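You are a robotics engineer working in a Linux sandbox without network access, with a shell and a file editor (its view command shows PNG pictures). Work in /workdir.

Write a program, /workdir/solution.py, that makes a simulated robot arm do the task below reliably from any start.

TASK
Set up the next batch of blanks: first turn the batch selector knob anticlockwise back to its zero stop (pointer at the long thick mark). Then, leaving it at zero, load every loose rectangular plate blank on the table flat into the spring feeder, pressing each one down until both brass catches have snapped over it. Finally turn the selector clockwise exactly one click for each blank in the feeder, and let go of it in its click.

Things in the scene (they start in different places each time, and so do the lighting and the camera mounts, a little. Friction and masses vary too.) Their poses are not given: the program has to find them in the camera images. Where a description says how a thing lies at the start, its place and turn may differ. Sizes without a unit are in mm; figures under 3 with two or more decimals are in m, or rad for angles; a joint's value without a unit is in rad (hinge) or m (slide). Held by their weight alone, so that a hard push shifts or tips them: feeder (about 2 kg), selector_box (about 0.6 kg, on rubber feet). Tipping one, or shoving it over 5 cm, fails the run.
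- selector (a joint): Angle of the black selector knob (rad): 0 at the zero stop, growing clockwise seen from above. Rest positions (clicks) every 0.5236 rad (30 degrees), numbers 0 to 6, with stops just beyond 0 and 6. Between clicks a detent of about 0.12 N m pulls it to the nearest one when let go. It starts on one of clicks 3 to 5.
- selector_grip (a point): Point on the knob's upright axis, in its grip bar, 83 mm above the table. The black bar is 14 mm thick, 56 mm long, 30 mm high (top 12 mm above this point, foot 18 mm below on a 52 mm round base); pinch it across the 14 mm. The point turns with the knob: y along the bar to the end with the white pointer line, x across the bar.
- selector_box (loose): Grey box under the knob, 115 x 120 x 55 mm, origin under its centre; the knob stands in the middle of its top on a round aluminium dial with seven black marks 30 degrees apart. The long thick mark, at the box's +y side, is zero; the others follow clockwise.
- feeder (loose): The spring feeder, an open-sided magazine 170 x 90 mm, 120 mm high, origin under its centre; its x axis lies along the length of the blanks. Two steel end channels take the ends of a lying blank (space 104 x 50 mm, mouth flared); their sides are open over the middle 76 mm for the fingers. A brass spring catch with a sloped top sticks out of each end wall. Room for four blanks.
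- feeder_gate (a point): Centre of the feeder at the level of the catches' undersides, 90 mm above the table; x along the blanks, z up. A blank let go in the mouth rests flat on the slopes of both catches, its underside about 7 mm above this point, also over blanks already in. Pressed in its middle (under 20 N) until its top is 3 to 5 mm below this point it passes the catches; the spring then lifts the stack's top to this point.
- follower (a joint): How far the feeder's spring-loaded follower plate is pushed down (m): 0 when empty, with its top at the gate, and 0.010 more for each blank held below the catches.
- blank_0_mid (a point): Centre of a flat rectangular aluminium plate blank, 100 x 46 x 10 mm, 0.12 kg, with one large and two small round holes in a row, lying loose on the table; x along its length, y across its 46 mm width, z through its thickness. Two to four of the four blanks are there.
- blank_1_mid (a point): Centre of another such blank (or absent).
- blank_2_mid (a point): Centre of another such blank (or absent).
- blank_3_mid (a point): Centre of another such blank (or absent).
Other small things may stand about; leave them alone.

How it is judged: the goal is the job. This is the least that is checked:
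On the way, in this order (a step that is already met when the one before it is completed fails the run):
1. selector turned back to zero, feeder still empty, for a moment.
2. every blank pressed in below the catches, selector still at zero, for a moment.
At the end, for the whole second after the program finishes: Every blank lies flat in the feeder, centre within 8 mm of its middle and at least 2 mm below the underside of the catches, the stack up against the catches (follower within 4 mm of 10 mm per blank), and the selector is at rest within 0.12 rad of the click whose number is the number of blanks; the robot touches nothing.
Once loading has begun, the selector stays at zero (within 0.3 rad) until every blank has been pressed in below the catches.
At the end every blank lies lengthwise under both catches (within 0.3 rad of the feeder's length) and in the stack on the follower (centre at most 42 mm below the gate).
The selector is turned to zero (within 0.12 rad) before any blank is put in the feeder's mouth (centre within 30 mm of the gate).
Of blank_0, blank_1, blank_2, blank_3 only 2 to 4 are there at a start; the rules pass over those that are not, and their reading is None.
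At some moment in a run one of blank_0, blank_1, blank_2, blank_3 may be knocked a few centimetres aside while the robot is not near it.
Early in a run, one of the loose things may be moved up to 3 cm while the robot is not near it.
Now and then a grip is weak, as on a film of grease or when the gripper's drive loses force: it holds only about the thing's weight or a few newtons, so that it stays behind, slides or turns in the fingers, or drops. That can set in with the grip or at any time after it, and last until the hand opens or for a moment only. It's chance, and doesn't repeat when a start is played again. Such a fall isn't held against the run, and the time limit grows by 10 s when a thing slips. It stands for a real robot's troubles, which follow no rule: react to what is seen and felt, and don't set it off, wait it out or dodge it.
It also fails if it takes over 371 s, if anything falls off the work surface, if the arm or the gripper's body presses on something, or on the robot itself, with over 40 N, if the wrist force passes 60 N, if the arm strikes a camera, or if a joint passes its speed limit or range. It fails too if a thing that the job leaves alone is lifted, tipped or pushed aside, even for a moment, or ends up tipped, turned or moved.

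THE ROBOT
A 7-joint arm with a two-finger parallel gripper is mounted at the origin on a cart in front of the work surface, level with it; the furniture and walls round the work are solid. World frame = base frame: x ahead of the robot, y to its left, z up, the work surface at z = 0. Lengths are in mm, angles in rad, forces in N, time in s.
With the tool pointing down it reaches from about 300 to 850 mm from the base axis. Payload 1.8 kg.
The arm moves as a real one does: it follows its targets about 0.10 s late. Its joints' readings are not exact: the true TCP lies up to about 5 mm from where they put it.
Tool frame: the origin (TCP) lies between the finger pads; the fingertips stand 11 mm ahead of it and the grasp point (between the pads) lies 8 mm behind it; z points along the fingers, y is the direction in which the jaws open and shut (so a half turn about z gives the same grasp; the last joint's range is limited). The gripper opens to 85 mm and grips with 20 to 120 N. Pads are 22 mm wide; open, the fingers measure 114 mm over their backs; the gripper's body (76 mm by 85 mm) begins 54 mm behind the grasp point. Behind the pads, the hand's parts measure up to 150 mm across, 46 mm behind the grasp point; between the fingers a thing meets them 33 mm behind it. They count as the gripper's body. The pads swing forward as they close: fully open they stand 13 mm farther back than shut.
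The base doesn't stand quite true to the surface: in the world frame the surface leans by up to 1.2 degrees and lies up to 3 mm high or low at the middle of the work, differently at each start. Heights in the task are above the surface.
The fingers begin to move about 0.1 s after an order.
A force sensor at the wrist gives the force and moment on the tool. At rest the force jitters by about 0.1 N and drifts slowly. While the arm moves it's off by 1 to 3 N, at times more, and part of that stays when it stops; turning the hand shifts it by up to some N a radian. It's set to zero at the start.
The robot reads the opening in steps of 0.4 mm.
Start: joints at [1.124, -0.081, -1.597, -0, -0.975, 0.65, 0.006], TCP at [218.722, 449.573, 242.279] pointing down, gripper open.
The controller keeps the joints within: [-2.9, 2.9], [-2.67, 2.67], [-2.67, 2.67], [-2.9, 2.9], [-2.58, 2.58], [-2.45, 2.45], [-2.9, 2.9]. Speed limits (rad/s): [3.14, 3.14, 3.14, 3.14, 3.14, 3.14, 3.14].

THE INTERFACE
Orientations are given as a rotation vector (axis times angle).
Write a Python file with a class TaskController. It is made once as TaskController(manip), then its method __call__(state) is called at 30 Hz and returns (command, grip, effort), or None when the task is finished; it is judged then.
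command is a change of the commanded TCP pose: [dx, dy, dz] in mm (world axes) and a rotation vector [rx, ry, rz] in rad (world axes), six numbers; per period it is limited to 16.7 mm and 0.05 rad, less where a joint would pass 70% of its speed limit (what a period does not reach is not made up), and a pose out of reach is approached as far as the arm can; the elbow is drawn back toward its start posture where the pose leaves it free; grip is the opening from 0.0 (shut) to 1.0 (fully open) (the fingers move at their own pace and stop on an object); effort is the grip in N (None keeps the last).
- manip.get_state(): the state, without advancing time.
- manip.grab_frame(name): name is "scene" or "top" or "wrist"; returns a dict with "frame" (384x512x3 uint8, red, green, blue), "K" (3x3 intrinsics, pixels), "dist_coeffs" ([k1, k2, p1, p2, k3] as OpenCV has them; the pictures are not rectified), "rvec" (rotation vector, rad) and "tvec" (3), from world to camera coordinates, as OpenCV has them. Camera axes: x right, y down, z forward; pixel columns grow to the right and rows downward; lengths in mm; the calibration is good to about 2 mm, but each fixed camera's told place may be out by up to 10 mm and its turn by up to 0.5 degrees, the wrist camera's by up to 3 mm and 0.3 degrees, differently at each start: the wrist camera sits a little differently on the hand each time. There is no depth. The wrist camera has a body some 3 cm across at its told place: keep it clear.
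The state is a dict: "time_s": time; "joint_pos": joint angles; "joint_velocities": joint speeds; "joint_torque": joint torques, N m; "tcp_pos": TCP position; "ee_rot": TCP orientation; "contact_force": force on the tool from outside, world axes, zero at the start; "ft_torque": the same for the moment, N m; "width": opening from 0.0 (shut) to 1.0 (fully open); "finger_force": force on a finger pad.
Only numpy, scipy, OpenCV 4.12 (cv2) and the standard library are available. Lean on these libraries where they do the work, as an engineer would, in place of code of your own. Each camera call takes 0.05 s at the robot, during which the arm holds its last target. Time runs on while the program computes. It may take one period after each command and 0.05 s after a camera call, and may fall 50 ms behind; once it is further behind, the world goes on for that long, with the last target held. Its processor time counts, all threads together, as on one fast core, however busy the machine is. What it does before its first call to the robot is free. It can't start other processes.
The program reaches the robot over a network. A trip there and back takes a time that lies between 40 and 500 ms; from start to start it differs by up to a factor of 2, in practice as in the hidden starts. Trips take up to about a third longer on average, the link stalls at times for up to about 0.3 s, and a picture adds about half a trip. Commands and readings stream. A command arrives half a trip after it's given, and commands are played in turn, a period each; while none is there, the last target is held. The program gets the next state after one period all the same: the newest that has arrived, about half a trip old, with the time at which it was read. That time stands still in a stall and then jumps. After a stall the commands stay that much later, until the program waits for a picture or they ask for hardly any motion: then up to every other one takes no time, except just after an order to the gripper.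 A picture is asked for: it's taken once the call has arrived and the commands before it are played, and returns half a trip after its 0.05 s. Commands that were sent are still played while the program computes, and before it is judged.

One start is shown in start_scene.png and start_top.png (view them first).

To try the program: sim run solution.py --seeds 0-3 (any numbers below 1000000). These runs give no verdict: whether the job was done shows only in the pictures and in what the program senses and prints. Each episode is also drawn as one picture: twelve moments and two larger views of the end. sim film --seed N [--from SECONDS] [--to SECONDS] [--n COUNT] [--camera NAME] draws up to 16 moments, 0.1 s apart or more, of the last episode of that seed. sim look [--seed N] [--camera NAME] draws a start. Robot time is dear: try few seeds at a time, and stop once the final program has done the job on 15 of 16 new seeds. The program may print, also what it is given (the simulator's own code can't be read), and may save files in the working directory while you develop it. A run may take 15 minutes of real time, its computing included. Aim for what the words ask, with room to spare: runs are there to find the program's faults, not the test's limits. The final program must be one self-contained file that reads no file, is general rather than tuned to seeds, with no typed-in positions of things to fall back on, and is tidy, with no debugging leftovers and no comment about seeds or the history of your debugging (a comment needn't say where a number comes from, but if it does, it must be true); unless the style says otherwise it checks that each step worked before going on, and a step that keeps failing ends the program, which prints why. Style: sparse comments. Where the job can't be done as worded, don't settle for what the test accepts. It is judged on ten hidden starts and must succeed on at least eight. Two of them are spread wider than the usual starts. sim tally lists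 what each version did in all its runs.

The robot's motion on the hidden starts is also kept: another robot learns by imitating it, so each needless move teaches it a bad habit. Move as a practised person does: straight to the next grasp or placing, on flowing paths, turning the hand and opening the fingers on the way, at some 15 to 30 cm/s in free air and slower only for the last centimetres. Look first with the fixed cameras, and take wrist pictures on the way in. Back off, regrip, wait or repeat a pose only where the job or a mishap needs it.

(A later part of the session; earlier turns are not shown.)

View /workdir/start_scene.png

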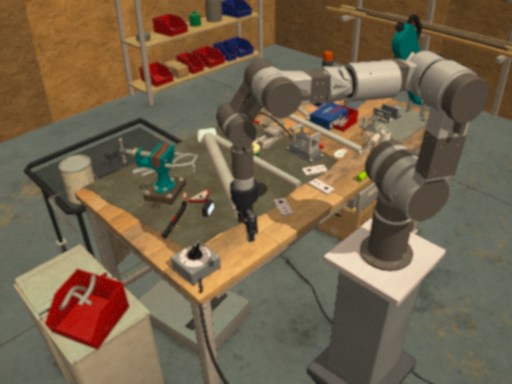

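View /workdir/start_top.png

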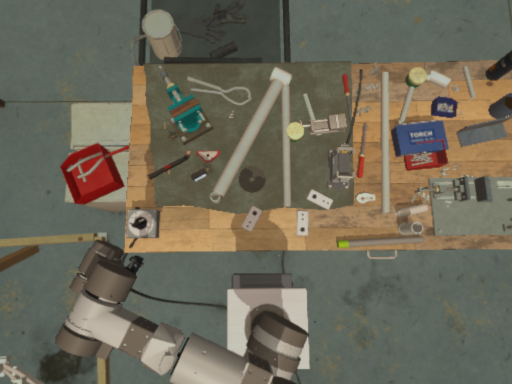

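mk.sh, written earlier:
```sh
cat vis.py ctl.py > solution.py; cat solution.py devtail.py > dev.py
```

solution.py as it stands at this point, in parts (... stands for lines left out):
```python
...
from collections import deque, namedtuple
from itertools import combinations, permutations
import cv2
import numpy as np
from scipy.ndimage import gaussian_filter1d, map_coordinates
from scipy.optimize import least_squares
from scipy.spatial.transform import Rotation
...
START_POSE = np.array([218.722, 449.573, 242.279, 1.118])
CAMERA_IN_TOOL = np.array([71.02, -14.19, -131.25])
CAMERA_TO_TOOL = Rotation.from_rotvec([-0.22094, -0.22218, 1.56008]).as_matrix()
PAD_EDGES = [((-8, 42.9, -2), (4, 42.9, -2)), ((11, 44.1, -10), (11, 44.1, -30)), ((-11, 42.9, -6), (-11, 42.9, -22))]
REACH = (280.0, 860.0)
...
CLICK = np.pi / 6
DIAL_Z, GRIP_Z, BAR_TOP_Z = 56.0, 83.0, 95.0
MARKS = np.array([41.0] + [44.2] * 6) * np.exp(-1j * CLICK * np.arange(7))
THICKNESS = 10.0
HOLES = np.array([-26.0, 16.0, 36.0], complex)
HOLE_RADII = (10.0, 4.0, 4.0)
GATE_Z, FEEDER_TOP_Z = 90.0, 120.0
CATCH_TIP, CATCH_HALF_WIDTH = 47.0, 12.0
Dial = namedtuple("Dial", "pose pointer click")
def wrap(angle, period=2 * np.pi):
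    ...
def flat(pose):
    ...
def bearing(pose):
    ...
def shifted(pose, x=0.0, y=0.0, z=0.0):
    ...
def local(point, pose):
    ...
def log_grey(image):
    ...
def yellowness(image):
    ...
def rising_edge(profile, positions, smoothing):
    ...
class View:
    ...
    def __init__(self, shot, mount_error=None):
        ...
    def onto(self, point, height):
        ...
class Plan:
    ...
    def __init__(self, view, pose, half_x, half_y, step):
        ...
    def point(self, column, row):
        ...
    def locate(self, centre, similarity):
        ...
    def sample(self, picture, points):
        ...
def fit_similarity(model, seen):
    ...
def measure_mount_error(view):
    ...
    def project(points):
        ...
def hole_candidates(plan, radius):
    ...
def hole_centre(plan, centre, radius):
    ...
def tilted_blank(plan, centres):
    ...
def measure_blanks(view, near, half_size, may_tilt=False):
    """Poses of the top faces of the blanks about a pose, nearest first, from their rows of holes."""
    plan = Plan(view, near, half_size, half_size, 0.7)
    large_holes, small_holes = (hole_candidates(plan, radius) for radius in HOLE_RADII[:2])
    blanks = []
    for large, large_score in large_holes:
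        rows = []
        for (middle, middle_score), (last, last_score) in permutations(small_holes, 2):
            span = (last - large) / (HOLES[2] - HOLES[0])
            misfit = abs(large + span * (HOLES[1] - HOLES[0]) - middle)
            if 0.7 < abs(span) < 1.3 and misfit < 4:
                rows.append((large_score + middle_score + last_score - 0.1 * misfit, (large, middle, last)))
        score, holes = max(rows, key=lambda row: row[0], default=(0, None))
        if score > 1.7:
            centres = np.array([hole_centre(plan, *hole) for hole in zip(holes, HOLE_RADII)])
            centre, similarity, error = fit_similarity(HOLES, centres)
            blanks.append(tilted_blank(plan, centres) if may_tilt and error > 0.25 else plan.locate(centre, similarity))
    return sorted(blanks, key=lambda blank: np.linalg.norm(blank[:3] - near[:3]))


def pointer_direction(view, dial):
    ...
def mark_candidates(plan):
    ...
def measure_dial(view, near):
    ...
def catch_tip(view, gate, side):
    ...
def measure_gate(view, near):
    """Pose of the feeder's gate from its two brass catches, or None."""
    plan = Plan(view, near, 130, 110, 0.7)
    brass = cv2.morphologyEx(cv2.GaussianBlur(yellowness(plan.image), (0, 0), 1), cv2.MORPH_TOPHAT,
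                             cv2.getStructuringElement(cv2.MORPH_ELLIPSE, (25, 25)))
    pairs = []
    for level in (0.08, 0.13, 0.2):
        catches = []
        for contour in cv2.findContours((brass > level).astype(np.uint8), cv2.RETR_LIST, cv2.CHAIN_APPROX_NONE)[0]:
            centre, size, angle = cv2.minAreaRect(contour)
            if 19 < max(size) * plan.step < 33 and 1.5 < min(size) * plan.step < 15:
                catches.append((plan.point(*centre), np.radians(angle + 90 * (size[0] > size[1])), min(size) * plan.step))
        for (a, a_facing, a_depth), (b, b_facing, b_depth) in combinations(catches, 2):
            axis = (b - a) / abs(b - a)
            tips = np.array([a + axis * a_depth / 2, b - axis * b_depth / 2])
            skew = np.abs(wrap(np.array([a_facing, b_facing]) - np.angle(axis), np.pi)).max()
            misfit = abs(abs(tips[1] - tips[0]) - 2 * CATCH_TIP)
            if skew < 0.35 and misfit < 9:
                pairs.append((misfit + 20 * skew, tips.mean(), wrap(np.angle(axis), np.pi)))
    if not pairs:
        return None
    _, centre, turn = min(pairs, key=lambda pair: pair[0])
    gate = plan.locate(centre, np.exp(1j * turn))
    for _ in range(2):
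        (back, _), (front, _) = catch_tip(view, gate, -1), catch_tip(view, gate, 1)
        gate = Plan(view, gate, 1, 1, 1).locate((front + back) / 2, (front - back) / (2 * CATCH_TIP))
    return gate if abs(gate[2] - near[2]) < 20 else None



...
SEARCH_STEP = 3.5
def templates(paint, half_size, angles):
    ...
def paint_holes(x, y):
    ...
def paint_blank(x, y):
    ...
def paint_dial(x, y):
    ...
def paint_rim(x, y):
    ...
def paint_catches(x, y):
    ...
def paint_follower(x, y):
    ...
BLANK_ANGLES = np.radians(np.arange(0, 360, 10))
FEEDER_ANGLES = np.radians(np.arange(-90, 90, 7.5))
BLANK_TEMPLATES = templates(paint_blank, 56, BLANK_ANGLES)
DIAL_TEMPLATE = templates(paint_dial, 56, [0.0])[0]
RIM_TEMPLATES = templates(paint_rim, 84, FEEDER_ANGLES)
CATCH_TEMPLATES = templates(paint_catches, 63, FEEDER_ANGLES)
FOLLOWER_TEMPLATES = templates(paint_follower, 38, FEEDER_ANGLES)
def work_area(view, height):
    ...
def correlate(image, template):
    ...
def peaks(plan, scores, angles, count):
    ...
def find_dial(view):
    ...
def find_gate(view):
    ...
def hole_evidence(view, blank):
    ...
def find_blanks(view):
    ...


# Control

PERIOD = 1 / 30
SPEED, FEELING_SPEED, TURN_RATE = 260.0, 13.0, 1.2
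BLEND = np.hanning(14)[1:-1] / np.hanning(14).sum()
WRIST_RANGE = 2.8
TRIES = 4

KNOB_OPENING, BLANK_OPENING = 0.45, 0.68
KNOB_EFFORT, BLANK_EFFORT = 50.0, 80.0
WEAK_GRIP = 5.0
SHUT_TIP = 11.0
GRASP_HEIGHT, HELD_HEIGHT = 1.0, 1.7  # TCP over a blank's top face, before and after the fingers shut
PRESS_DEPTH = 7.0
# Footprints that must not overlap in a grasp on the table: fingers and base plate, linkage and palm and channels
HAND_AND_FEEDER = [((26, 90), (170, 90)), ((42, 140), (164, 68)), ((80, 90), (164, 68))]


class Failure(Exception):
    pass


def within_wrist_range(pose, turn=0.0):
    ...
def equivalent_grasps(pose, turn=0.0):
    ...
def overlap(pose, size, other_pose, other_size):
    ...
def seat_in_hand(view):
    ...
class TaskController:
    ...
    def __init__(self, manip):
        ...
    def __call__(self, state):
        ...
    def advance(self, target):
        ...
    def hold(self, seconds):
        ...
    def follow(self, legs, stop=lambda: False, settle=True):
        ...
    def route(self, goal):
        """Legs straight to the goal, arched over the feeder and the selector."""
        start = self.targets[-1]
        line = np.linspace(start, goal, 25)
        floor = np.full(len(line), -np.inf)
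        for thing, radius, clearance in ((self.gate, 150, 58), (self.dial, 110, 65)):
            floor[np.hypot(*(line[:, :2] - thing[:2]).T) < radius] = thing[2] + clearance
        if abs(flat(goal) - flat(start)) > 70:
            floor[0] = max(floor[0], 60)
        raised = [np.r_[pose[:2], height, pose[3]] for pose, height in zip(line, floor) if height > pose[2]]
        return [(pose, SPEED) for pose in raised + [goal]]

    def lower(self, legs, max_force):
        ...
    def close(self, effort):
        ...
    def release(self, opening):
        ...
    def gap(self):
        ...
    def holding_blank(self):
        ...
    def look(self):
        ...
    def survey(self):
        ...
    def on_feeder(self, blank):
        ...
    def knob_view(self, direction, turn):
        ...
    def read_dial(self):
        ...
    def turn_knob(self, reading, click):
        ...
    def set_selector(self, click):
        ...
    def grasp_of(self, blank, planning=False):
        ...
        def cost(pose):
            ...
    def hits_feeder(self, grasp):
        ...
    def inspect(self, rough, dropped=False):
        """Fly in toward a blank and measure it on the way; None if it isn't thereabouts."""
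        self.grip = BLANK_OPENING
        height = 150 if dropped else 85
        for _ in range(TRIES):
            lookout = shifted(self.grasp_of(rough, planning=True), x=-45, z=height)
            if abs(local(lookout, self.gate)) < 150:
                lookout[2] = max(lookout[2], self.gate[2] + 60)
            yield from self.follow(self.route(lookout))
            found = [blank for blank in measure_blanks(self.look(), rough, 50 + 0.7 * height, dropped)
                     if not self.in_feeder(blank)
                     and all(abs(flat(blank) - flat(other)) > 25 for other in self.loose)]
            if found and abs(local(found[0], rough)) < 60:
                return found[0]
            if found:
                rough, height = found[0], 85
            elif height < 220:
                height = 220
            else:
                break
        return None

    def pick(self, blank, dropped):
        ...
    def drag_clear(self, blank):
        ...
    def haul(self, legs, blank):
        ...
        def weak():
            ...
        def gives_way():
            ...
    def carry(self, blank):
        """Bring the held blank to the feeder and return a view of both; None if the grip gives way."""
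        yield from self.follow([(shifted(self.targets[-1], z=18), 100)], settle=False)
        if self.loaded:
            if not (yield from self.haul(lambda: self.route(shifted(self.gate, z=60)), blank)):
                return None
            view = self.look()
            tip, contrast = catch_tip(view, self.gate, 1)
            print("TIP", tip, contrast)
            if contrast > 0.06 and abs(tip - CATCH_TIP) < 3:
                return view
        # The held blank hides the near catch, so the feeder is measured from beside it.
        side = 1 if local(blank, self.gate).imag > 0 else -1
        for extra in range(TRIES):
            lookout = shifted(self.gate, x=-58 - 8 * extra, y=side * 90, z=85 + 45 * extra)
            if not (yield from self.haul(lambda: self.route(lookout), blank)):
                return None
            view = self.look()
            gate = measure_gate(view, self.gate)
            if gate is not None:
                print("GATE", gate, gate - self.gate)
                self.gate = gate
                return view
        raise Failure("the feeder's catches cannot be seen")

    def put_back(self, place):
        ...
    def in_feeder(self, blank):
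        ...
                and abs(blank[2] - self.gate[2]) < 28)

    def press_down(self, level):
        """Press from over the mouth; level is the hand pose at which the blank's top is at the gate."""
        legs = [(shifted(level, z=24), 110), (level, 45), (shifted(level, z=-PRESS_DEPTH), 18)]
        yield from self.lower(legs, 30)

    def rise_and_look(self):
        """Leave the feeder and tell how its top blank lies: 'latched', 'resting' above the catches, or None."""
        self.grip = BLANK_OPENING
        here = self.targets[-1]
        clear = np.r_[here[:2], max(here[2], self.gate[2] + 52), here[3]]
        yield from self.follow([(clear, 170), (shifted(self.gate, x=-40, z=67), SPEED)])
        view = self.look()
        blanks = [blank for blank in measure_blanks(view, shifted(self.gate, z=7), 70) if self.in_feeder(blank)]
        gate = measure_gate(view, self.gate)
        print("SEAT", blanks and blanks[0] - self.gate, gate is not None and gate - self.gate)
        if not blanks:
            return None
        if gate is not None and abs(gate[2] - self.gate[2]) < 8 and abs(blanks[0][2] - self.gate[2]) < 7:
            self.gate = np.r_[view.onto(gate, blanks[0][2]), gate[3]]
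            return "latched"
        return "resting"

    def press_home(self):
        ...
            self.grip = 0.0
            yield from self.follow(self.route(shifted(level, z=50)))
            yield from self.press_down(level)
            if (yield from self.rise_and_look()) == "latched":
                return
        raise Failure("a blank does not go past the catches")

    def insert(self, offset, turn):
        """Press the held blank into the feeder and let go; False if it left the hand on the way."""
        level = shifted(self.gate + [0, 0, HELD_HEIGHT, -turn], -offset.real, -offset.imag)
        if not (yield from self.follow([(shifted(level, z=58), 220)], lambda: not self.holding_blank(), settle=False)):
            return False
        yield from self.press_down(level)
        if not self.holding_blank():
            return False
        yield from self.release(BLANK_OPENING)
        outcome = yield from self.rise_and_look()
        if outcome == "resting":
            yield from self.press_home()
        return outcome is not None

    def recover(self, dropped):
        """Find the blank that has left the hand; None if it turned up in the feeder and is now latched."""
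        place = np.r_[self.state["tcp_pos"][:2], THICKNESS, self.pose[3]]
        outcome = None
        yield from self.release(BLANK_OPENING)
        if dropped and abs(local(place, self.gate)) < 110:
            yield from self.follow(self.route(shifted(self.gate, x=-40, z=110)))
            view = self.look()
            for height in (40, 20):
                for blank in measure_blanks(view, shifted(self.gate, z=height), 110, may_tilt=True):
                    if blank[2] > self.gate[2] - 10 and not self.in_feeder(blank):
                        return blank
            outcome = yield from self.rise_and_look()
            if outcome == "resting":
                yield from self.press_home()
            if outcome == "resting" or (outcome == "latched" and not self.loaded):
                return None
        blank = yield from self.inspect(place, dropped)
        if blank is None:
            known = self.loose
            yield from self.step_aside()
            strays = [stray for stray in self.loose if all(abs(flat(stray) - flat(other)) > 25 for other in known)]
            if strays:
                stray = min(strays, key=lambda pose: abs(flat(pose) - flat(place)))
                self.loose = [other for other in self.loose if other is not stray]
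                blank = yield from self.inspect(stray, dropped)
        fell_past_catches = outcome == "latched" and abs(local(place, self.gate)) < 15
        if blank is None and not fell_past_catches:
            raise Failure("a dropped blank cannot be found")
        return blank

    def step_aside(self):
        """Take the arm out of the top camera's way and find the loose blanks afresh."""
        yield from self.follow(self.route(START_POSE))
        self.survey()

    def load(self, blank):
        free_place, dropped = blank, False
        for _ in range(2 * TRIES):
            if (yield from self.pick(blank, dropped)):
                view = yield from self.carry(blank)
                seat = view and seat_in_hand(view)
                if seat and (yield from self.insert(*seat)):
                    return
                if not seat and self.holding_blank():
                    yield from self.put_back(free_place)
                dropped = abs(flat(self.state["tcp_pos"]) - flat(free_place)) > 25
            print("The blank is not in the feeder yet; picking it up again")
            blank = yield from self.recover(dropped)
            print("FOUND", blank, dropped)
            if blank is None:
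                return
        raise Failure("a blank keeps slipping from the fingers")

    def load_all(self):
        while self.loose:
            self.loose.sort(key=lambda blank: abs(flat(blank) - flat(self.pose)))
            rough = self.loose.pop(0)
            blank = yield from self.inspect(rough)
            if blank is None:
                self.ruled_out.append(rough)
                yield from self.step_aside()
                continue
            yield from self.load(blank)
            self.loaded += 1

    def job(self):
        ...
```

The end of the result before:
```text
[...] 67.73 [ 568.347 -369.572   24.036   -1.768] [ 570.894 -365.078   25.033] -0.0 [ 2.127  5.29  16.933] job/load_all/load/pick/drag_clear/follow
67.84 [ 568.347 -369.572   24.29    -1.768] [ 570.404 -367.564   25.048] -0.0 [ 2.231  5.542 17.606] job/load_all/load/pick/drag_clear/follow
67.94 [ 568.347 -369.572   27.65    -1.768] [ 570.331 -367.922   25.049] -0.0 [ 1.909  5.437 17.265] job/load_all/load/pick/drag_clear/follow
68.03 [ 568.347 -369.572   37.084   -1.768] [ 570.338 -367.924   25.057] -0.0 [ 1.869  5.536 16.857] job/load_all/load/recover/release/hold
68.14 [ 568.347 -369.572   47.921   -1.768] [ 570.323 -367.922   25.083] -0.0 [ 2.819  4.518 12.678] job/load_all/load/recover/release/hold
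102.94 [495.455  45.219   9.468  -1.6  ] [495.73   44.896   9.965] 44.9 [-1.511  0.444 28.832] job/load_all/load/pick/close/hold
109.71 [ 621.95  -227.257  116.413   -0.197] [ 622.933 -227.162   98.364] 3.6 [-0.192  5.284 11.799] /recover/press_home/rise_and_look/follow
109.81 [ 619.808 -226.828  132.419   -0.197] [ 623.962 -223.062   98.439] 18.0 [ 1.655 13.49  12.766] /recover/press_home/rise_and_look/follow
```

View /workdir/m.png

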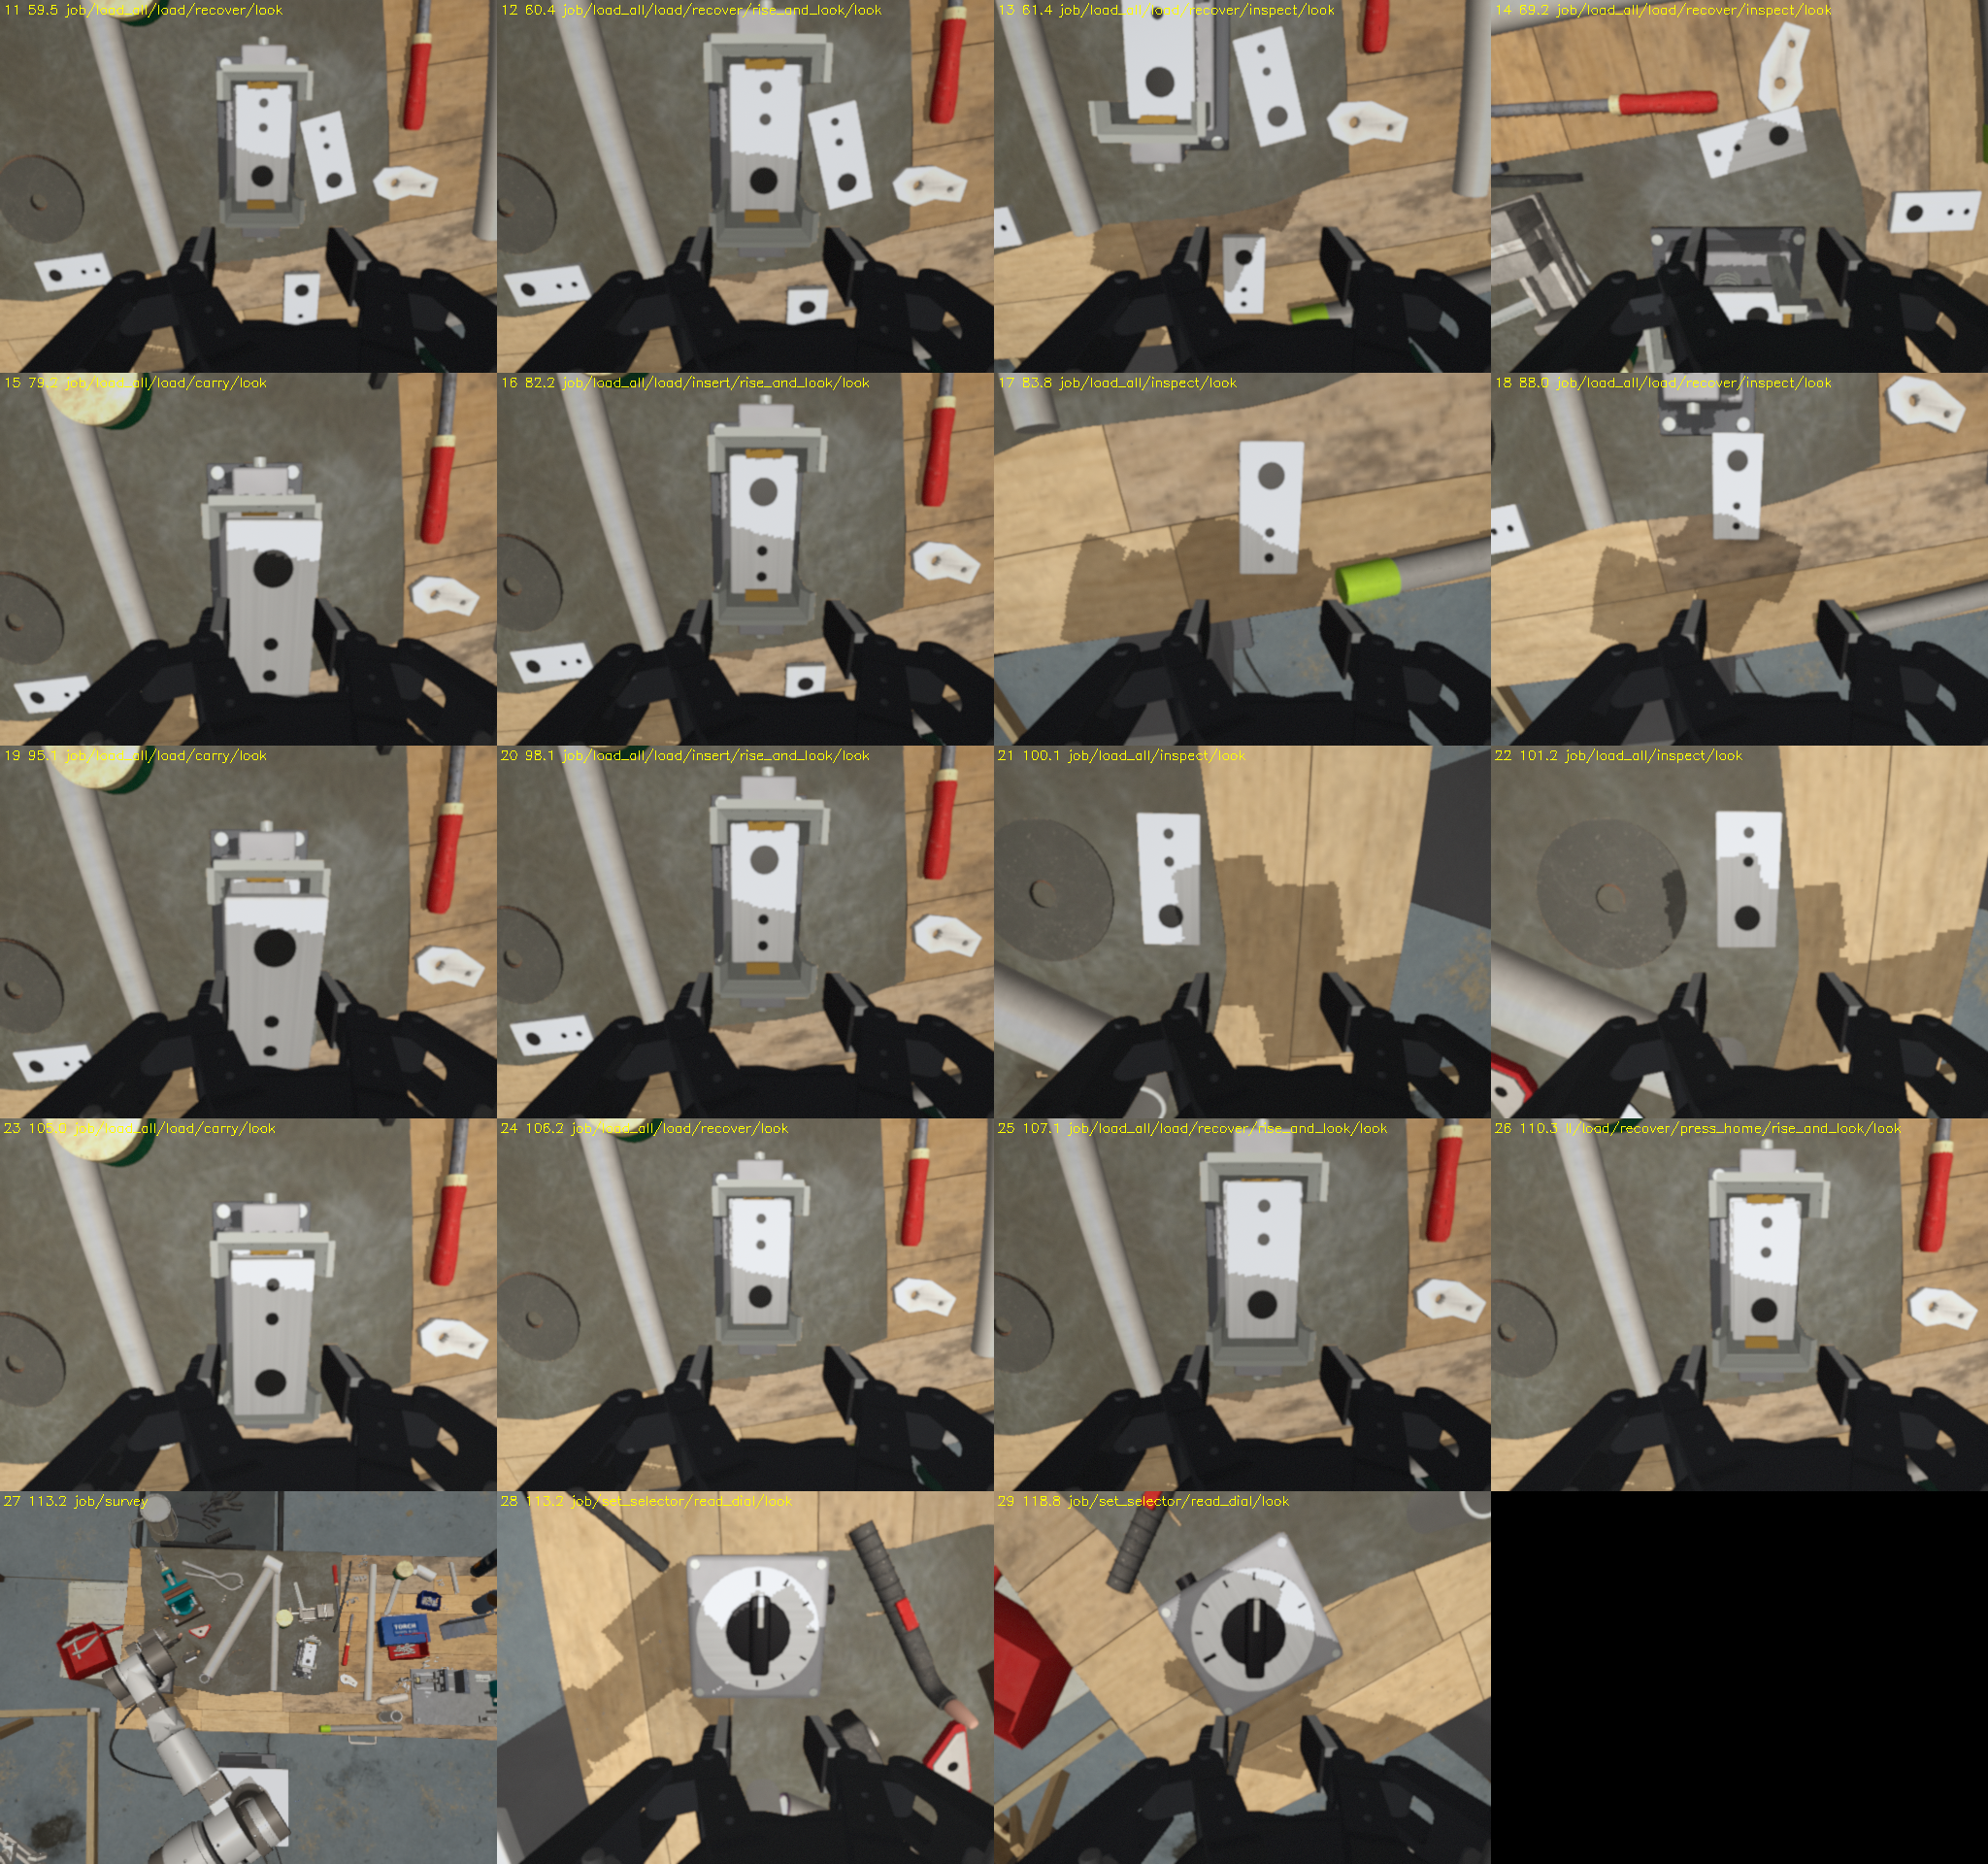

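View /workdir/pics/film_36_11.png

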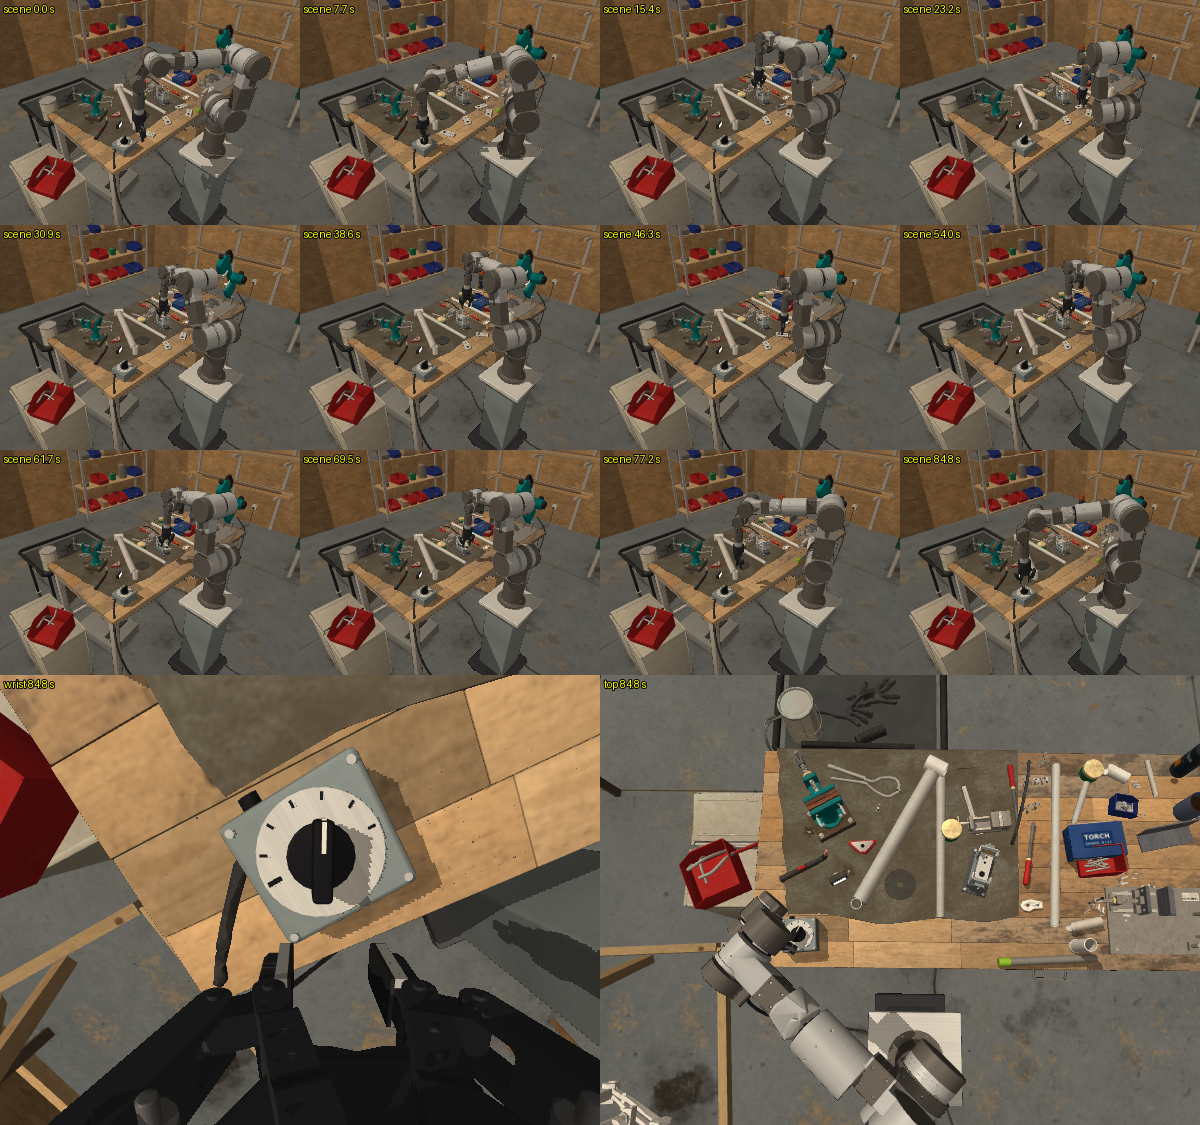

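```bash
cd /workdir; python3 - <<'E'
import re
s=open('vis.py').read()
s=s.replace("(0.08, 0.13, 0.2)","(0.05, 0.08, 0.13, 0.2)").replace("if score > 1.7:","if score > 1.65:")
open('vis.py','w').write(s)
s=open('ctl.py').read()
s=re.sub(r'\n *print\("(TIP|GATE|SEAT|HELD|FOUND)".*','',s)
def R(a,b):
    global s
    assert a in s,a
    s=s.replace(a,b)
R("[((26, 90), (170, 90)), ((42, 140), (164, 68)), ((80, 90), (164, 68))]","[((26, 90), (170, 90)), ((42, 144), (116, 60)), ((80, 90), (168, 68))]")
R("((self.gate, 150, 58),","((self.gate, FEEDER_ZONE, 58),")
R("abs(local(lookout, self.gate)) < 150","abs(local(lookout, self.gate)) < FEEDER_ZONE")
R("WRIST_RANGE = 2.8\n","WRIST_RANGE = 2.8\nFEEDER_ZONE = 165.0\n")
R("max(floor[0], 60)","max(floor[0], 75)")
R("abs(local(found[0], rough)) < 60","abs(local(found[0], rough)) < 80")
a=s.index("    def pick(");b=s.index("    def haul")
s=s[:a]+'''    def pick(self, blank, displaced):
        """Grip the blank, by its middle if there is room. A displaced one may lie against something: feel the way."""
        middle = self.grasp_of(blank)
        grasps = [grasp for grasp in (shifted(middle, x) for x in (0, 12, -12, 34, -34)) if not self.hits_feeder(grasp)]
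        if not grasps:
            yield from self.drag_clear(middle)
            return False
        self.grip = BLANK_OPENING
        for grasp in grasps:
            above = shifted(grasp, z=40)
            yield from self.follow(self.route(above), settle=displaced)
            legs = [(grasp, FEELING_SPEED)] if displaced else [(shifted(grasp, z=12), 130), (grasp, 45)]
            if (yield from self.lower(legs, 6 if displaced else 10)) or self.pose[2] < grasp[2] + 6:
                break
            if grasp is not grasps[-1]:
                yield from self.follow([(above, 150)], settle=False)
        yield from self.close(BLANK_EFFORT)
        return self.holding_blank()

    def drag_clear(self, grasp):
        """Slide a blank under the shut fingertips just far enough from the feeder to be gripped."""
        offset = local(grasp, self.gate)
        beside = abs(offset.imag) - 45 > abs(offset.real) - 85
        away = self.gate[3] + np.angle(1j * offset.imag if beside else offset.real)
        direction = np.array([np.cos(away), np.sin(away), 0, 0])
        distance = 5 + next(d for d in range(0, 200, 2) if not self.hits_feeder(grasp + d * direction))
        spot = shifted(np.r_[grasp[:3], away], x=12, z=SHUT_TIP)
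        touch = max(equivalent_grasps(spot), key=lambda pose: np.cos(pose[3] - away))
        self.grip = 0.0
        yield from self.follow(self.route(shifted(touch, z=25)))
        if not (yield from self.lower([(shifted(touch, z=-8), FEELING_SPEED)], 5)):
            pressing = shifted(self.pose, z=-1.0)
            yield from self.follow([(pressing, 10), (pressing + distance * direction, 50)])
        yield from self.follow([(shifted(self.targets[-1], z=40), 150)])

'''+s[b:]
R('''            if gate is not None:
                self.gate = gate
                return view''','''            if gate is not None:
                self.gate = np.r_[view.onto(gate, self.gate[2]), gate[3]] if self.loaded else gate
                return view''')
a=s.index("    def rise_and_look");b=s.index("    def insert")
s=s[:a]+'''    def rise_and_look(self, pressed_twice=False):
        """Leave the feeder and tell how its top blank lies: 'latched', 'resting' above the catches, or None."""
        here = self.targets[-1]
        yield from self.follow([(np.r_[here[:2], max(here[2], self.gate[2] + 52), here[3]], 170)], settle=False)
        self.grip = BLANK_OPENING
        yield from self.follow([(shifted(self.gate, x=-40, z=67), SPEED)])
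        view = self.look()
        blanks = [blank for blank in measure_blanks(view, shifted(self.gate, z=7), 70) if self.in_feeder(blank)]
        if not blanks:
            return None
        height = blanks[0][2] - self.gate[2]
        gate = measure_gate(view, self.gate)
        if gate is not None and abs(gate[2] - self.gate[2]) < 8 and abs(height) < 7:
            self.gate = np.r_[view.onto(gate, blanks[0][2]), gate[3]]
            return "latched"
        # Glare can hide the brass; after two presses the blank's height is evidence enough.
        return "latched" if pressed_twice and abs(height) < 3 else "resting"

    def press_home(self):
        """Press a blank resting in the mouth past the catches with shut fingertips."""
        print("A blank rests above the catches; pressing it home")
        for attempt in range(TRIES):
            level = shifted(self.gate, z=SHUT_TIP - attempt)
            self.grip = 0.0
            yield from self.follow(self.route(shifted(level, z=50)))
            yield from self.press_down(level)
            if (yield from self.rise_and_look(pressed_twice=attempt > 0)) == "latched":
                return
        raise Failure("a blank does not go past the catches")

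'''+s[b:]
R("abs(local(place, self.gate)) < 15\n","abs(local(place, self.gate)) < 45\n")
R("def load(self, blank):\n        free_place, dropped = blank, False","def load(self, blank, knocked):\n        free_place, dropped = blank, False")
R("self.pick(blank, dropped)","self.pick(blank, dropped or knocked)")
R("yield from self.load(blank)","yield from self.load(blank, knocked=abs(local(blank, rough)) > 28)")
open('ctl.py','w').write(s)
E
sh mk.sh; awk 'length>120{print FILENAME": "FNR": "length}' solution.py; python3 -m pyflakes solution.py; sed -n '/^# Control/,$p' solution.py
```

```text
solution.py: 289: 122
# Control

PERIOD = 1 / 30
SPEED, FEELING_SPEED, TURN_RATE = 260.0, 13.0, 1.2
BLEND = np.hanning(14)[1:-1] / np.hanning(14).sum()
WRIST_RANGE = 2.8
FEEDER_ZONE = 165.0
TRIES = 4

KNOB_OPENING, BLANK_OPENING = 0.45, 0.68
KNOB_EFFORT, BLANK_EFFORT = 50.0, 80.0
WEAK_GRIP = 5.0
SHUT_TIP = 11.0
GRASP_HEIGHT, HELD_HEIGHT = 1.0, 1.7  # TCP over a blank's top face, before and after the fingers shut
PRESS_DEPTH = 7.0
# Footprints that must not overlap in a grasp on the table: fingers and base plate, linkage and palm and channels
HAND_AND_FEEDER = [((26, 90), (170, 90)), ((42, 144), (116, 60)), ((80, 90), (168, 68))]


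class Failure(Exception):
    pass


def within_wrist_range(pose, turn=0.0):
    return max(abs(pose[3] - bearing(pose)), abs(pose[3] + turn - bearing(pose))) < WRIST_RANGE


def equivalent_grasps(pose, turn=0.0):
    """The half-turn twins of a hand pose from which the wrist can also make the given turn."""
    twins = (np.r_[pose[:3], wrap(pose[3], np.pi) + k * np.pi] for k in (-1, 0, 1))
    return [twin for twin in twins if within_wrist_range(twin, turn)]


def overlap(pose, size, other_pose, other_size):
    first, second = (((p[0], p[1]), s, np.degrees(p[3])) for p, s in ((pose, size), (other_pose, other_size)))
    return cv2.rotatedRectangleIntersection(first, second)[0] != cv2.INTERSECT_NONE


def seat_in_hand(view):
    """The held blank's offset and turn from the hand, or None if it hangs askew."""
    top = shifted(view.hand, z=-HELD_HEIGHT)
    for blank in measure_blanks(view, top, 70)[:1]:
        offset = local(view.onto(blank, top[2]), view.hand)
        if abs(blank[2] - top[2]) < 6 and abs(offset) < 15:
            return offset, wrap(blank[3] - view.hand[3], np.pi)
    return None


class TaskController:
    """Runs the job as a generator that yields one hand pose per period."""

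    def __init__(self, manip):
        self.manip = manip
        self.state = None
        self.pose = START_POSE
        self.targets = deque([START_POSE] * len(BLEND), len(BLEND))
        self.grip, self.effort = 1.0, KNOB_EFFORT
        self.mount_error = np.zeros(3)
        self.dial = self.gate = None
        self.loose, self.ruled_out = [], []
        self.loaded = 0
        self.steps = self.job()

    def __call__(self, state):
        self.state = state
        try:
            pose = next(self.steps)
        except StopIteration:
            return None
        except Failure as failure:
            print(f"Giving up: {failure}")
            return None
        step, self.pose = pose - self.pose, pose
        return np.r_[step[:3], 0, 0, step[3]], self.grip, self.effort

    # Motion

    def advance(self, target):
        self.targets.append(target)
        return BLEND @ np.array(self.targets)

    def hold(self, seconds):
        for _ in range(round(seconds / PERIOD)):
            yield self.advance(self.targets[-1])

    def follow(self, legs, stop=lambda: False, settle=True):
        """Move through (pose, speed) legs with rounded corners; False if the stop condition came true."""
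        poses, times = [self.targets[-1]], [0.0]
        for pose, speed in legs:
            step = pose - poses[-1]
            times.append(times[-1] + max(np.linalg.norm(step[:3]) / speed, abs(step[3]) / TURN_RATE, 1e-6))
            poses.append(pose)
        ticks = np.arange(1, np.ceil(times[-1] / PERIOD) + 1 + settle * len(BLEND)) * PERIOD
        for target in np.column_stack([np.interp(ticks, times, axis) for axis in np.transpose(poses)]):
            if stop():
                return False
            yield self.advance(target)
        return True

    def route(self, goal):
        """Legs straight to the goal, arched over the feeder and the selector."""
        start = self.targets[-1]
        line = np.linspace(start, goal, 25)
        floor = np.full(len(line), -np.inf)
        for thing, radius, clearance in ((self.gate, FEEDER_ZONE, 58), (self.dial, 110, 65)):
            floor[np.hypot(*(line[:, :2] - thing[:2]).T) < radius] = thing[2] + clearance
        if abs(flat(goal) - flat(start)) > 70:
            floor[0] = max(floor[0], 75)
        raised = [np.r_[pose[:2], height, pose[3]] for pose, height in zip(line, floor) if height > pose[2]]
        return [(pose, SPEED) for pose in raised + [goal]]

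    def lower(self, legs, max_force):
        """Follow legs downward; on meeting more than max_force, halt where the hand is and return False."""
        baseline = self.state["contact_force"][2]
        if (yield from self.follow(legs, lambda: self.state["contact_force"][2] - baseline > max_force)):
            return True
        halt = np.r_[self.pose[:2], min(self.state["tcp_pos"][2] + 0.5, self.pose[2] + 16), self.pose[3]]
        self.targets.extend([halt] * len(BLEND))
        yield halt
        return False

    def close(self, effort):
        """Shut the fingers and return the gap between them once they have stopped."""
        self.grip, self.effort = 0.0, effort
        opening = self.state["width"]
        widths = deque(maxlen=3)
        for _ in range(60):
            yield from self.hold(PERIOD)
            if not widths or self.state["time_s"] > widths[-1][0]:
                widths.append((self.state["time_s"], self.state["width"]))
            if len(widths) == 3 and widths[0][1] < opening - 0.02 and abs(widths[0][1] - widths[-1][1]) < 0.003:
                break
        return self.gap()

    def release(self, opening):
        self.grip = opening
        yield from self.hold(0.2)

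    def gap(self):
        return 85 * self.state["width"]

    def holding_blank(self):
        return 40 < self.gap() < 51

    # Looking

    def look(self):
        return View(self.manip.grab_frame("wrist"), self.mount_error)

    def survey(self):
        blanks = find_blanks(View(self.manip.grab_frame("top")))
        self.loose = [blank for blank in blanks if not self.on_feeder(blank)
                      and all(abs(flat(blank) - flat(place)) > 12 for place in self.ruled_out)]

    def on_feeder(self, blank):
        offset = local(blank, self.gate)
        return abs(offset.real) < 85 and abs(offset.imag) < 55

    # Selector

    def knob_view(self, direction, turn):
        """Pose from which to read the dial on the way to a grasp along the bar."""
        grasp = np.r_[self.dial[:3], direction]
        grasps = equivalent_grasps(grasp, turn) or equivalent_grasps(grasp)
        return shifted(min(grasps, key=lambda pose: abs(pose[3] - self.targets[-1][3])), x=-40, z=105)

    def read_dial(self):
        for _ in range(TRIES):
            reading = measure_dial(self.look(), self.dial)
            if reading is not None:
                self.dial = reading.pose
                return reading
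            yield from self.follow([(shifted(self.targets[-1], x=-15, z=35), SPEED)])
        raise Failure("the selector's dial cannot be read")

    def turn_knob(self, reading, click):
        """Pinch the bar, turn it as far toward the click as the wrist allows, let go and rise."""
        bar = np.r_[reading.pose[:2], reading.pose[2] + GRIP_Z - DIAL_Z, reading.pointer]
        turn = (reading.click - click) * CLICK + wrap(reading.pose[3] - reading.click * CLICK - reading.pointer)
        while not equivalent_grasps(bar, turn):
            turn -= np.sign(turn) * CLICK
        grasp = min(equivalent_grasps(bar, turn), key=lambda pose: abs(pose[3] - self.targets[-1][3]))
        self.grip = KNOB_OPENING
        yield from self.follow([(shifted(grasp, z=45), 200)], settle=False)
        if (yield from self.lower([(shifted(grasp, z=20), 120), (grasp, 70)], 15)):
            if 10 < (yield from self.close(KNOB_EFFORT)) < 20:
                yield from self.follow([(grasp + [0, 0, 0, turn], SPEED)])
            yield from self.release(KNOB_OPENING)
        here = self.targets[-1]
        yield from self.follow([(shifted(here, z=35), 200), (shifted(here, x=-40, z=78), SPEED)])

    def set_selector(self, click):
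        reading = yield from self.read_dial()
        for _ in range(TRIES):
            yield from self.turn_knob(reading, click)
            reading = yield from self.read_dial()
            if abs(wrap(reading.pose[3] - click * CLICK - reading.pointer)) < 0.01:
                return
            print(f"The selector is near click {reading.click}, not in click {click}")
        raise Failure(f"the selector does not go into click {click}")

    # Picking

    def grasp_of(self, blank, planning=False):
        """The grasp that needs least turning and keeps the wrist camera off the feeder."""
        def cost(pose):
            camera = local(shifted(pose, CAMERA_IN_TOOL[0], -CAMERA_IN_TOOL[1]), self.gate)
            margin = 30 if planning else 15
            blocked = pose[2] < 40 and abs(camera.real) < 62 + margin and abs(camera.imag) < 34 + margin
            return abs(pose[3] - self.targets[-1][3]) + planning * 1.5 * abs(pose[3] - self.gate[3]) + 20 * blocked
        return min(equivalent_grasps(shifted(blank, z=GRASP_HEIGHT)), key=cost)

    def hits_feeder(self, grasp):
        if grasp[2] > self.gate[2] - 10:
            channels = (shifted(self.gate, x=side * 59) for side in (-1, 1))
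            return grasp[2] < self.gate[2] + 41 and any(overlap(grasp, (26, 88), end, (42, 66)) for end in channels)
        return any(overlap(grasp, hand, self.gate, feeder) for hand, feeder in HAND_AND_FEEDER)

    def inspect(self, rough, dropped=False):
        """Fly in toward a blank and measure it on the way; None if it isn't thereabouts."""
        self.grip = BLANK_OPENING
        height = 150 if dropped else 85
        for _ in range(TRIES):
            lookout = shifted(self.grasp_of(rough, planning=True), x=-45, z=height)
            if abs(local(lookout, self.gate)) < FEEDER_ZONE:
                lookout[2] = max(lookout[2], self.gate[2] + 60)
            yield from self.follow(self.route(lookout))
            found = [blank for blank in measure_blanks(self.look(), rough, 50 + 0.7 * height, dropped)
                     if not self.in_feeder(blank)
                     and all(abs(flat(blank) - flat(other)) > 25 for other in self.loose)]
            if found and abs(local(found[0], rough)) < 80:
                return found[0]
            if found:
                rough, height = found[0], 85
            elif height < 220:
                height = 220
            else:
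                break
        return None

    def pick(self, blank, displaced):
        """Grip the blank, by its middle if there is room. A displaced one may lie against something: feel the way."""
        middle = self.grasp_of(blank)
        grasps = [grasp for grasp in (shifted(middle, x) for x in (0, 12, -12, 34, -34)) if not self.hits_feeder(grasp)]
        if not grasps:
            yield from self.drag_clear(middle)
            return False
        self.grip = BLANK_OPENING
        for grasp in grasps:
            above = shifted(grasp, z=40)
            yield from self.follow(self.route(above), settle=displaced)
            legs = [(grasp, FEELING_SPEED)] if displaced else [(shifted(grasp, z=12), 130), (grasp, 45)]
            if (yield from self.lower(legs, 6 if displaced else 10)) or self.pose[2] < grasp[2] + 6:
                break
            if grasp is not grasps[-1]:
                yield from self.follow([(above, 150)], settle=False)
        yield from self.close(BLANK_EFFORT)
        return self.holding_blank()

    def drag_clear(self, grasp):
        """Slide a blank under the shut fingertips just far enough from the feeder to be gripped."""
        offset = local(grasp, self.gate)
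        beside = abs(offset.imag) - 45 > abs(offset.real) - 85
        away = self.gate[3] + np.angle(1j * offset.imag if beside else offset.real)
        direction = np.array([np.cos(away), np.sin(away), 0, 0])
        distance = 5 + next(d for d in range(0, 200, 2) if not self.hits_feeder(grasp + d * direction))
        spot = shifted(np.r_[grasp[:3], away], x=12, z=SHUT_TIP)
        touch = max(equivalent_grasps(spot), key=lambda pose: np.cos(pose[3] - away))
        self.grip = 0.0
        yield from self.follow(self.route(shifted(touch, z=25)))
        if not (yield from self.lower([(shifted(touch, z=-8), FEELING_SPEED)], 5)):
            pressing = shifted(self.pose, z=-1.0)
            yield from self.follow([(pressing, 10), (pressing + distance * direction, 50)])
        yield from self.follow([(shifted(self.targets[-1], z=40), 150)])

    def haul(self, legs, blank):
        """Follow legs() with the blank in hand; False if the grip gives way."""
        def weak():
            return self.state["finger_force"] < WEAK_GRIP

        def gives_way():
            return not self.holding_blank() or (weak() and self.state["tcp_pos"][2] < blank[2] + 12)

        for _ in range(TRIES):
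            if (yield from self.follow(legs(), gives_way)):
                return True
            if self.holding_blank():
                yield from self.hold(0.4)
            if weak() or not self.holding_blank():
                break
        return False

    def carry(self, blank):
        """Bring the held blank to the feeder and return a view of both; None if the grip gives way."""
        yield from self.follow([(shifted(self.targets[-1], z=18), 100)], settle=False)
        if self.loaded:
            if not (yield from self.haul(lambda: self.route(shifted(self.gate, z=60)), blank)):
                return None
            view = self.look()
            tip, contrast = catch_tip(view, self.gate, 1)
            if contrast > 0.06 and abs(tip - CATCH_TIP) < 3:
                return view
        # The held blank hides the near catch, so the feeder is measured from beside it.
        side = 1 if local(blank, self.gate).imag > 0 else -1
        for extra in range(TRIES):
            lookout = shifted(self.gate, x=-58 - 8 * extra, y=side * 90, z=85 + 45 * extra)
            if not (yield from self.haul(lambda: self.route(lookout), blank)):
                return None
            view = self.look()
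            gate = measure_gate(view, self.gate)
            if gate is not None:
                self.gate = np.r_[view.onto(gate, self.gate[2]), gate[3]] if self.loaded else gate
                return view
        raise Failure("the feeder's catches cannot be seen")

    def put_back(self, place):
        """Set a badly held blank down on a free place."""
        grasp = self.grasp_of(place)
        yield from self.follow(self.route(shifted(grasp, z=45)), lambda: not self.holding_blank())
        if self.holding_blank():
            self.effort = 20.0
            yield from self.lower([(shifted(grasp, z=20), 50), (shifted(grasp, z=2), FEELING_SPEED)], 6)

    # Loading

    def in_feeder(self, blank):
        return (abs(local(blank, self.gate)) < 8 and abs(wrap(blank[3] - self.gate[3], np.pi)) < 0.15
                and abs(blank[2] - self.gate[2]) < 28)

    def press_down(self, level):
        """Press from over the mouth; level is the hand pose at which the blank's top is at the gate."""
        legs = [(shifted(level, z=24), 110), (level, 45), (shifted(level, z=-PRESS_DEPTH), 18)]
        yield from self.lower(legs, 30)

    def rise_and_look(self, pressed_twice=False):
        """Leave the feeder and tell how its top blank lies: 'latched', 'resting' above the catches, or None."""
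        here = self.targets[-1]
        yield from self.follow([(np.r_[here[:2], max(here[2], self.gate[2] + 52), here[3]], 170)], settle=False)
        self.grip = BLANK_OPENING
        yield from self.follow([(shifted(self.gate, x=-40, z=67), SPEED)])
        view = self.look()
        blanks = [blank for blank in measure_blanks(view, shifted(self.gate, z=7), 70) if self.in_feeder(blank)]
        if not blanks:
            return None
        height = blanks[0][2] - self.gate[2]
        gate = measure_gate(view, self.gate)
        if gate is not None and abs(gate[2] - self.gate[2]) < 8 and abs(height) < 7:
            self.gate = np.r_[view.onto(gate, blanks[0][2]), gate[3]]
            return "latched"
        # Glare can hide the brass; after two presses the blank's height is evidence enough.
        return "latched" if pressed_twice and abs(height) < 3 else "resting"

    def press_home(self):
        """Press a blank resting in the mouth past the catches with shut fingertips."""
        print("A blank rests above the catches; pressing it home")
        for attempt in range(TRIES):
            level = shifted(self.gate, z=SHUT_TIP - attempt)
            self.grip = 0.0
            yield from self.follow(self.route(shifted(level, z=50)))
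            yield from self.press_down(level)
            if (yield from self.rise_and_look(pressed_twice=attempt > 0)) == "latched":
                return
        raise Failure("a blank does not go past the catches")

    def insert(self, offset, turn):
        """Press the held blank into the feeder and let go; False if it left the hand on the way."""
        level = shifted(self.gate + [0, 0, HELD_HEIGHT, -turn], -offset.real, -offset.imag)
        if not (yield from self.follow([(shifted(level, z=58), 220)], lambda: not self.holding_blank(), settle=False)):
            return False
        yield from self.press_down(level)
        if not self.holding_blank():
            return False
        yield from self.release(BLANK_OPENING)
        outcome = yield from self.rise_and_look()
        if outcome == "resting":
            yield from self.press_home()
        return outcome is not None

    def recover(self, dropped):
        """Find the blank that has left the hand; None if it turned up in the feeder and is now latched."""
        place = np.r_[self.state["tcp_pos"][:2], THICKNESS, self.pose[3]]
        outcome = None
        yield from self.release(BLANK_OPENING)
        if dropped and abs(local(place, self.gate)) < 110:
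            yield from self.follow(self.route(shifted(self.gate, x=-40, z=110)))
            view = self.look()
            for height in (40, 20):
                for blank in measure_blanks(view, shifted(self.gate, z=height), 110, may_tilt=True):
                    if blank[2] > self.gate[2] - 10 and not self.in_feeder(blank):
                        return blank
            outcome = yield from self.rise_and_look()
            if outcome == "resting":
                yield from self.press_home()
            if outcome == "resting" or (outcome == "latched" and not self.loaded):
                return None
        blank = yield from self.inspect(place, dropped)
        if blank is None:
            known = self.loose
            yield from self.step_aside()
            strays = [stray for stray in self.loose if all(abs(flat(stray) - flat(other)) > 25 for other in known)]
            if strays:
                stray = min(strays, key=lambda pose: abs(flat(pose) - flat(place)))
                self.loose = [other for other in self.loose if other is not stray]
                blank = yield from self.inspect(stray, dropped)
        fell_past_catches = outcome == "latched" and abs(local(place, self.gate)) < 45
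        if blank is None and not fell_past_catches:
            raise Failure("a dropped blank cannot be found")
        return blank

    def step_aside(self):
        """Take the arm out of the top camera's way and find the loose blanks afresh."""
        yield from self.follow(self.route(START_POSE))
        self.survey()

    def load(self, blank, knocked):
        free_place, dropped = blank, False
        for _ in range(2 * TRIES):
            if (yield from self.pick(blank, dropped or knocked)):
                view = yield from self.carry(blank)
                seat = view and seat_in_hand(view)
                if seat and (yield from self.insert(*seat)):
                    return
                if not seat and self.holding_blank():
                    yield from self.put_back(free_place)
                dropped = abs(flat(self.state["tcp_pos"]) - flat(free_place)) > 25
            print("The blank is not in the feeder yet; picking it up again")
            blank = yield from self.recover(dropped)
            if blank is None:
                return
        raise Failure("a blank keeps slipping from the fingers")

    def load_all(self):
        while self.loose:
            self.loose.sort(key=lambda blank: abs(flat(blank) - flat(self.pose)))
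            rough = self.loose.pop(0)
            blank = yield from self.inspect(rough)
            if blank is None:
                self.ruled_out.append(rough)
                yield from self.step_aside()
                continue
            yield from self.load(blank, knocked=abs(local(blank, rough)) > 28)
            self.loaded += 1

    def job(self):
        self.mount_error = measure_mount_error(View(self.manip.grab_frame("wrist")))
        top = View(self.manip.grab_frame("top"))
        self.dial, self.gate, self.loose = find_dial(top), find_gate(top), find_blanks(top)
        if not self.loose:
            raise Failure("no blanks to be seen")

        self.grip = KNOB_OPENING
        yield from self.follow(self.route(self.knob_view(self.dial[3], 4 * CLICK)))
        yield from self.set_selector(0)

        while self.loose:
            yield from self.load_all()
            self.grip = KNOB_OPENING
            yield from self.follow(self.route(self.knob_view(self.dial[3], -self.loaded * CLICK)))
            self.survey()
        yield from self.set_selector(self.loaded)
        print(f"Loaded {self.loaded} blanks and set the selector to {self.loaded}")
```

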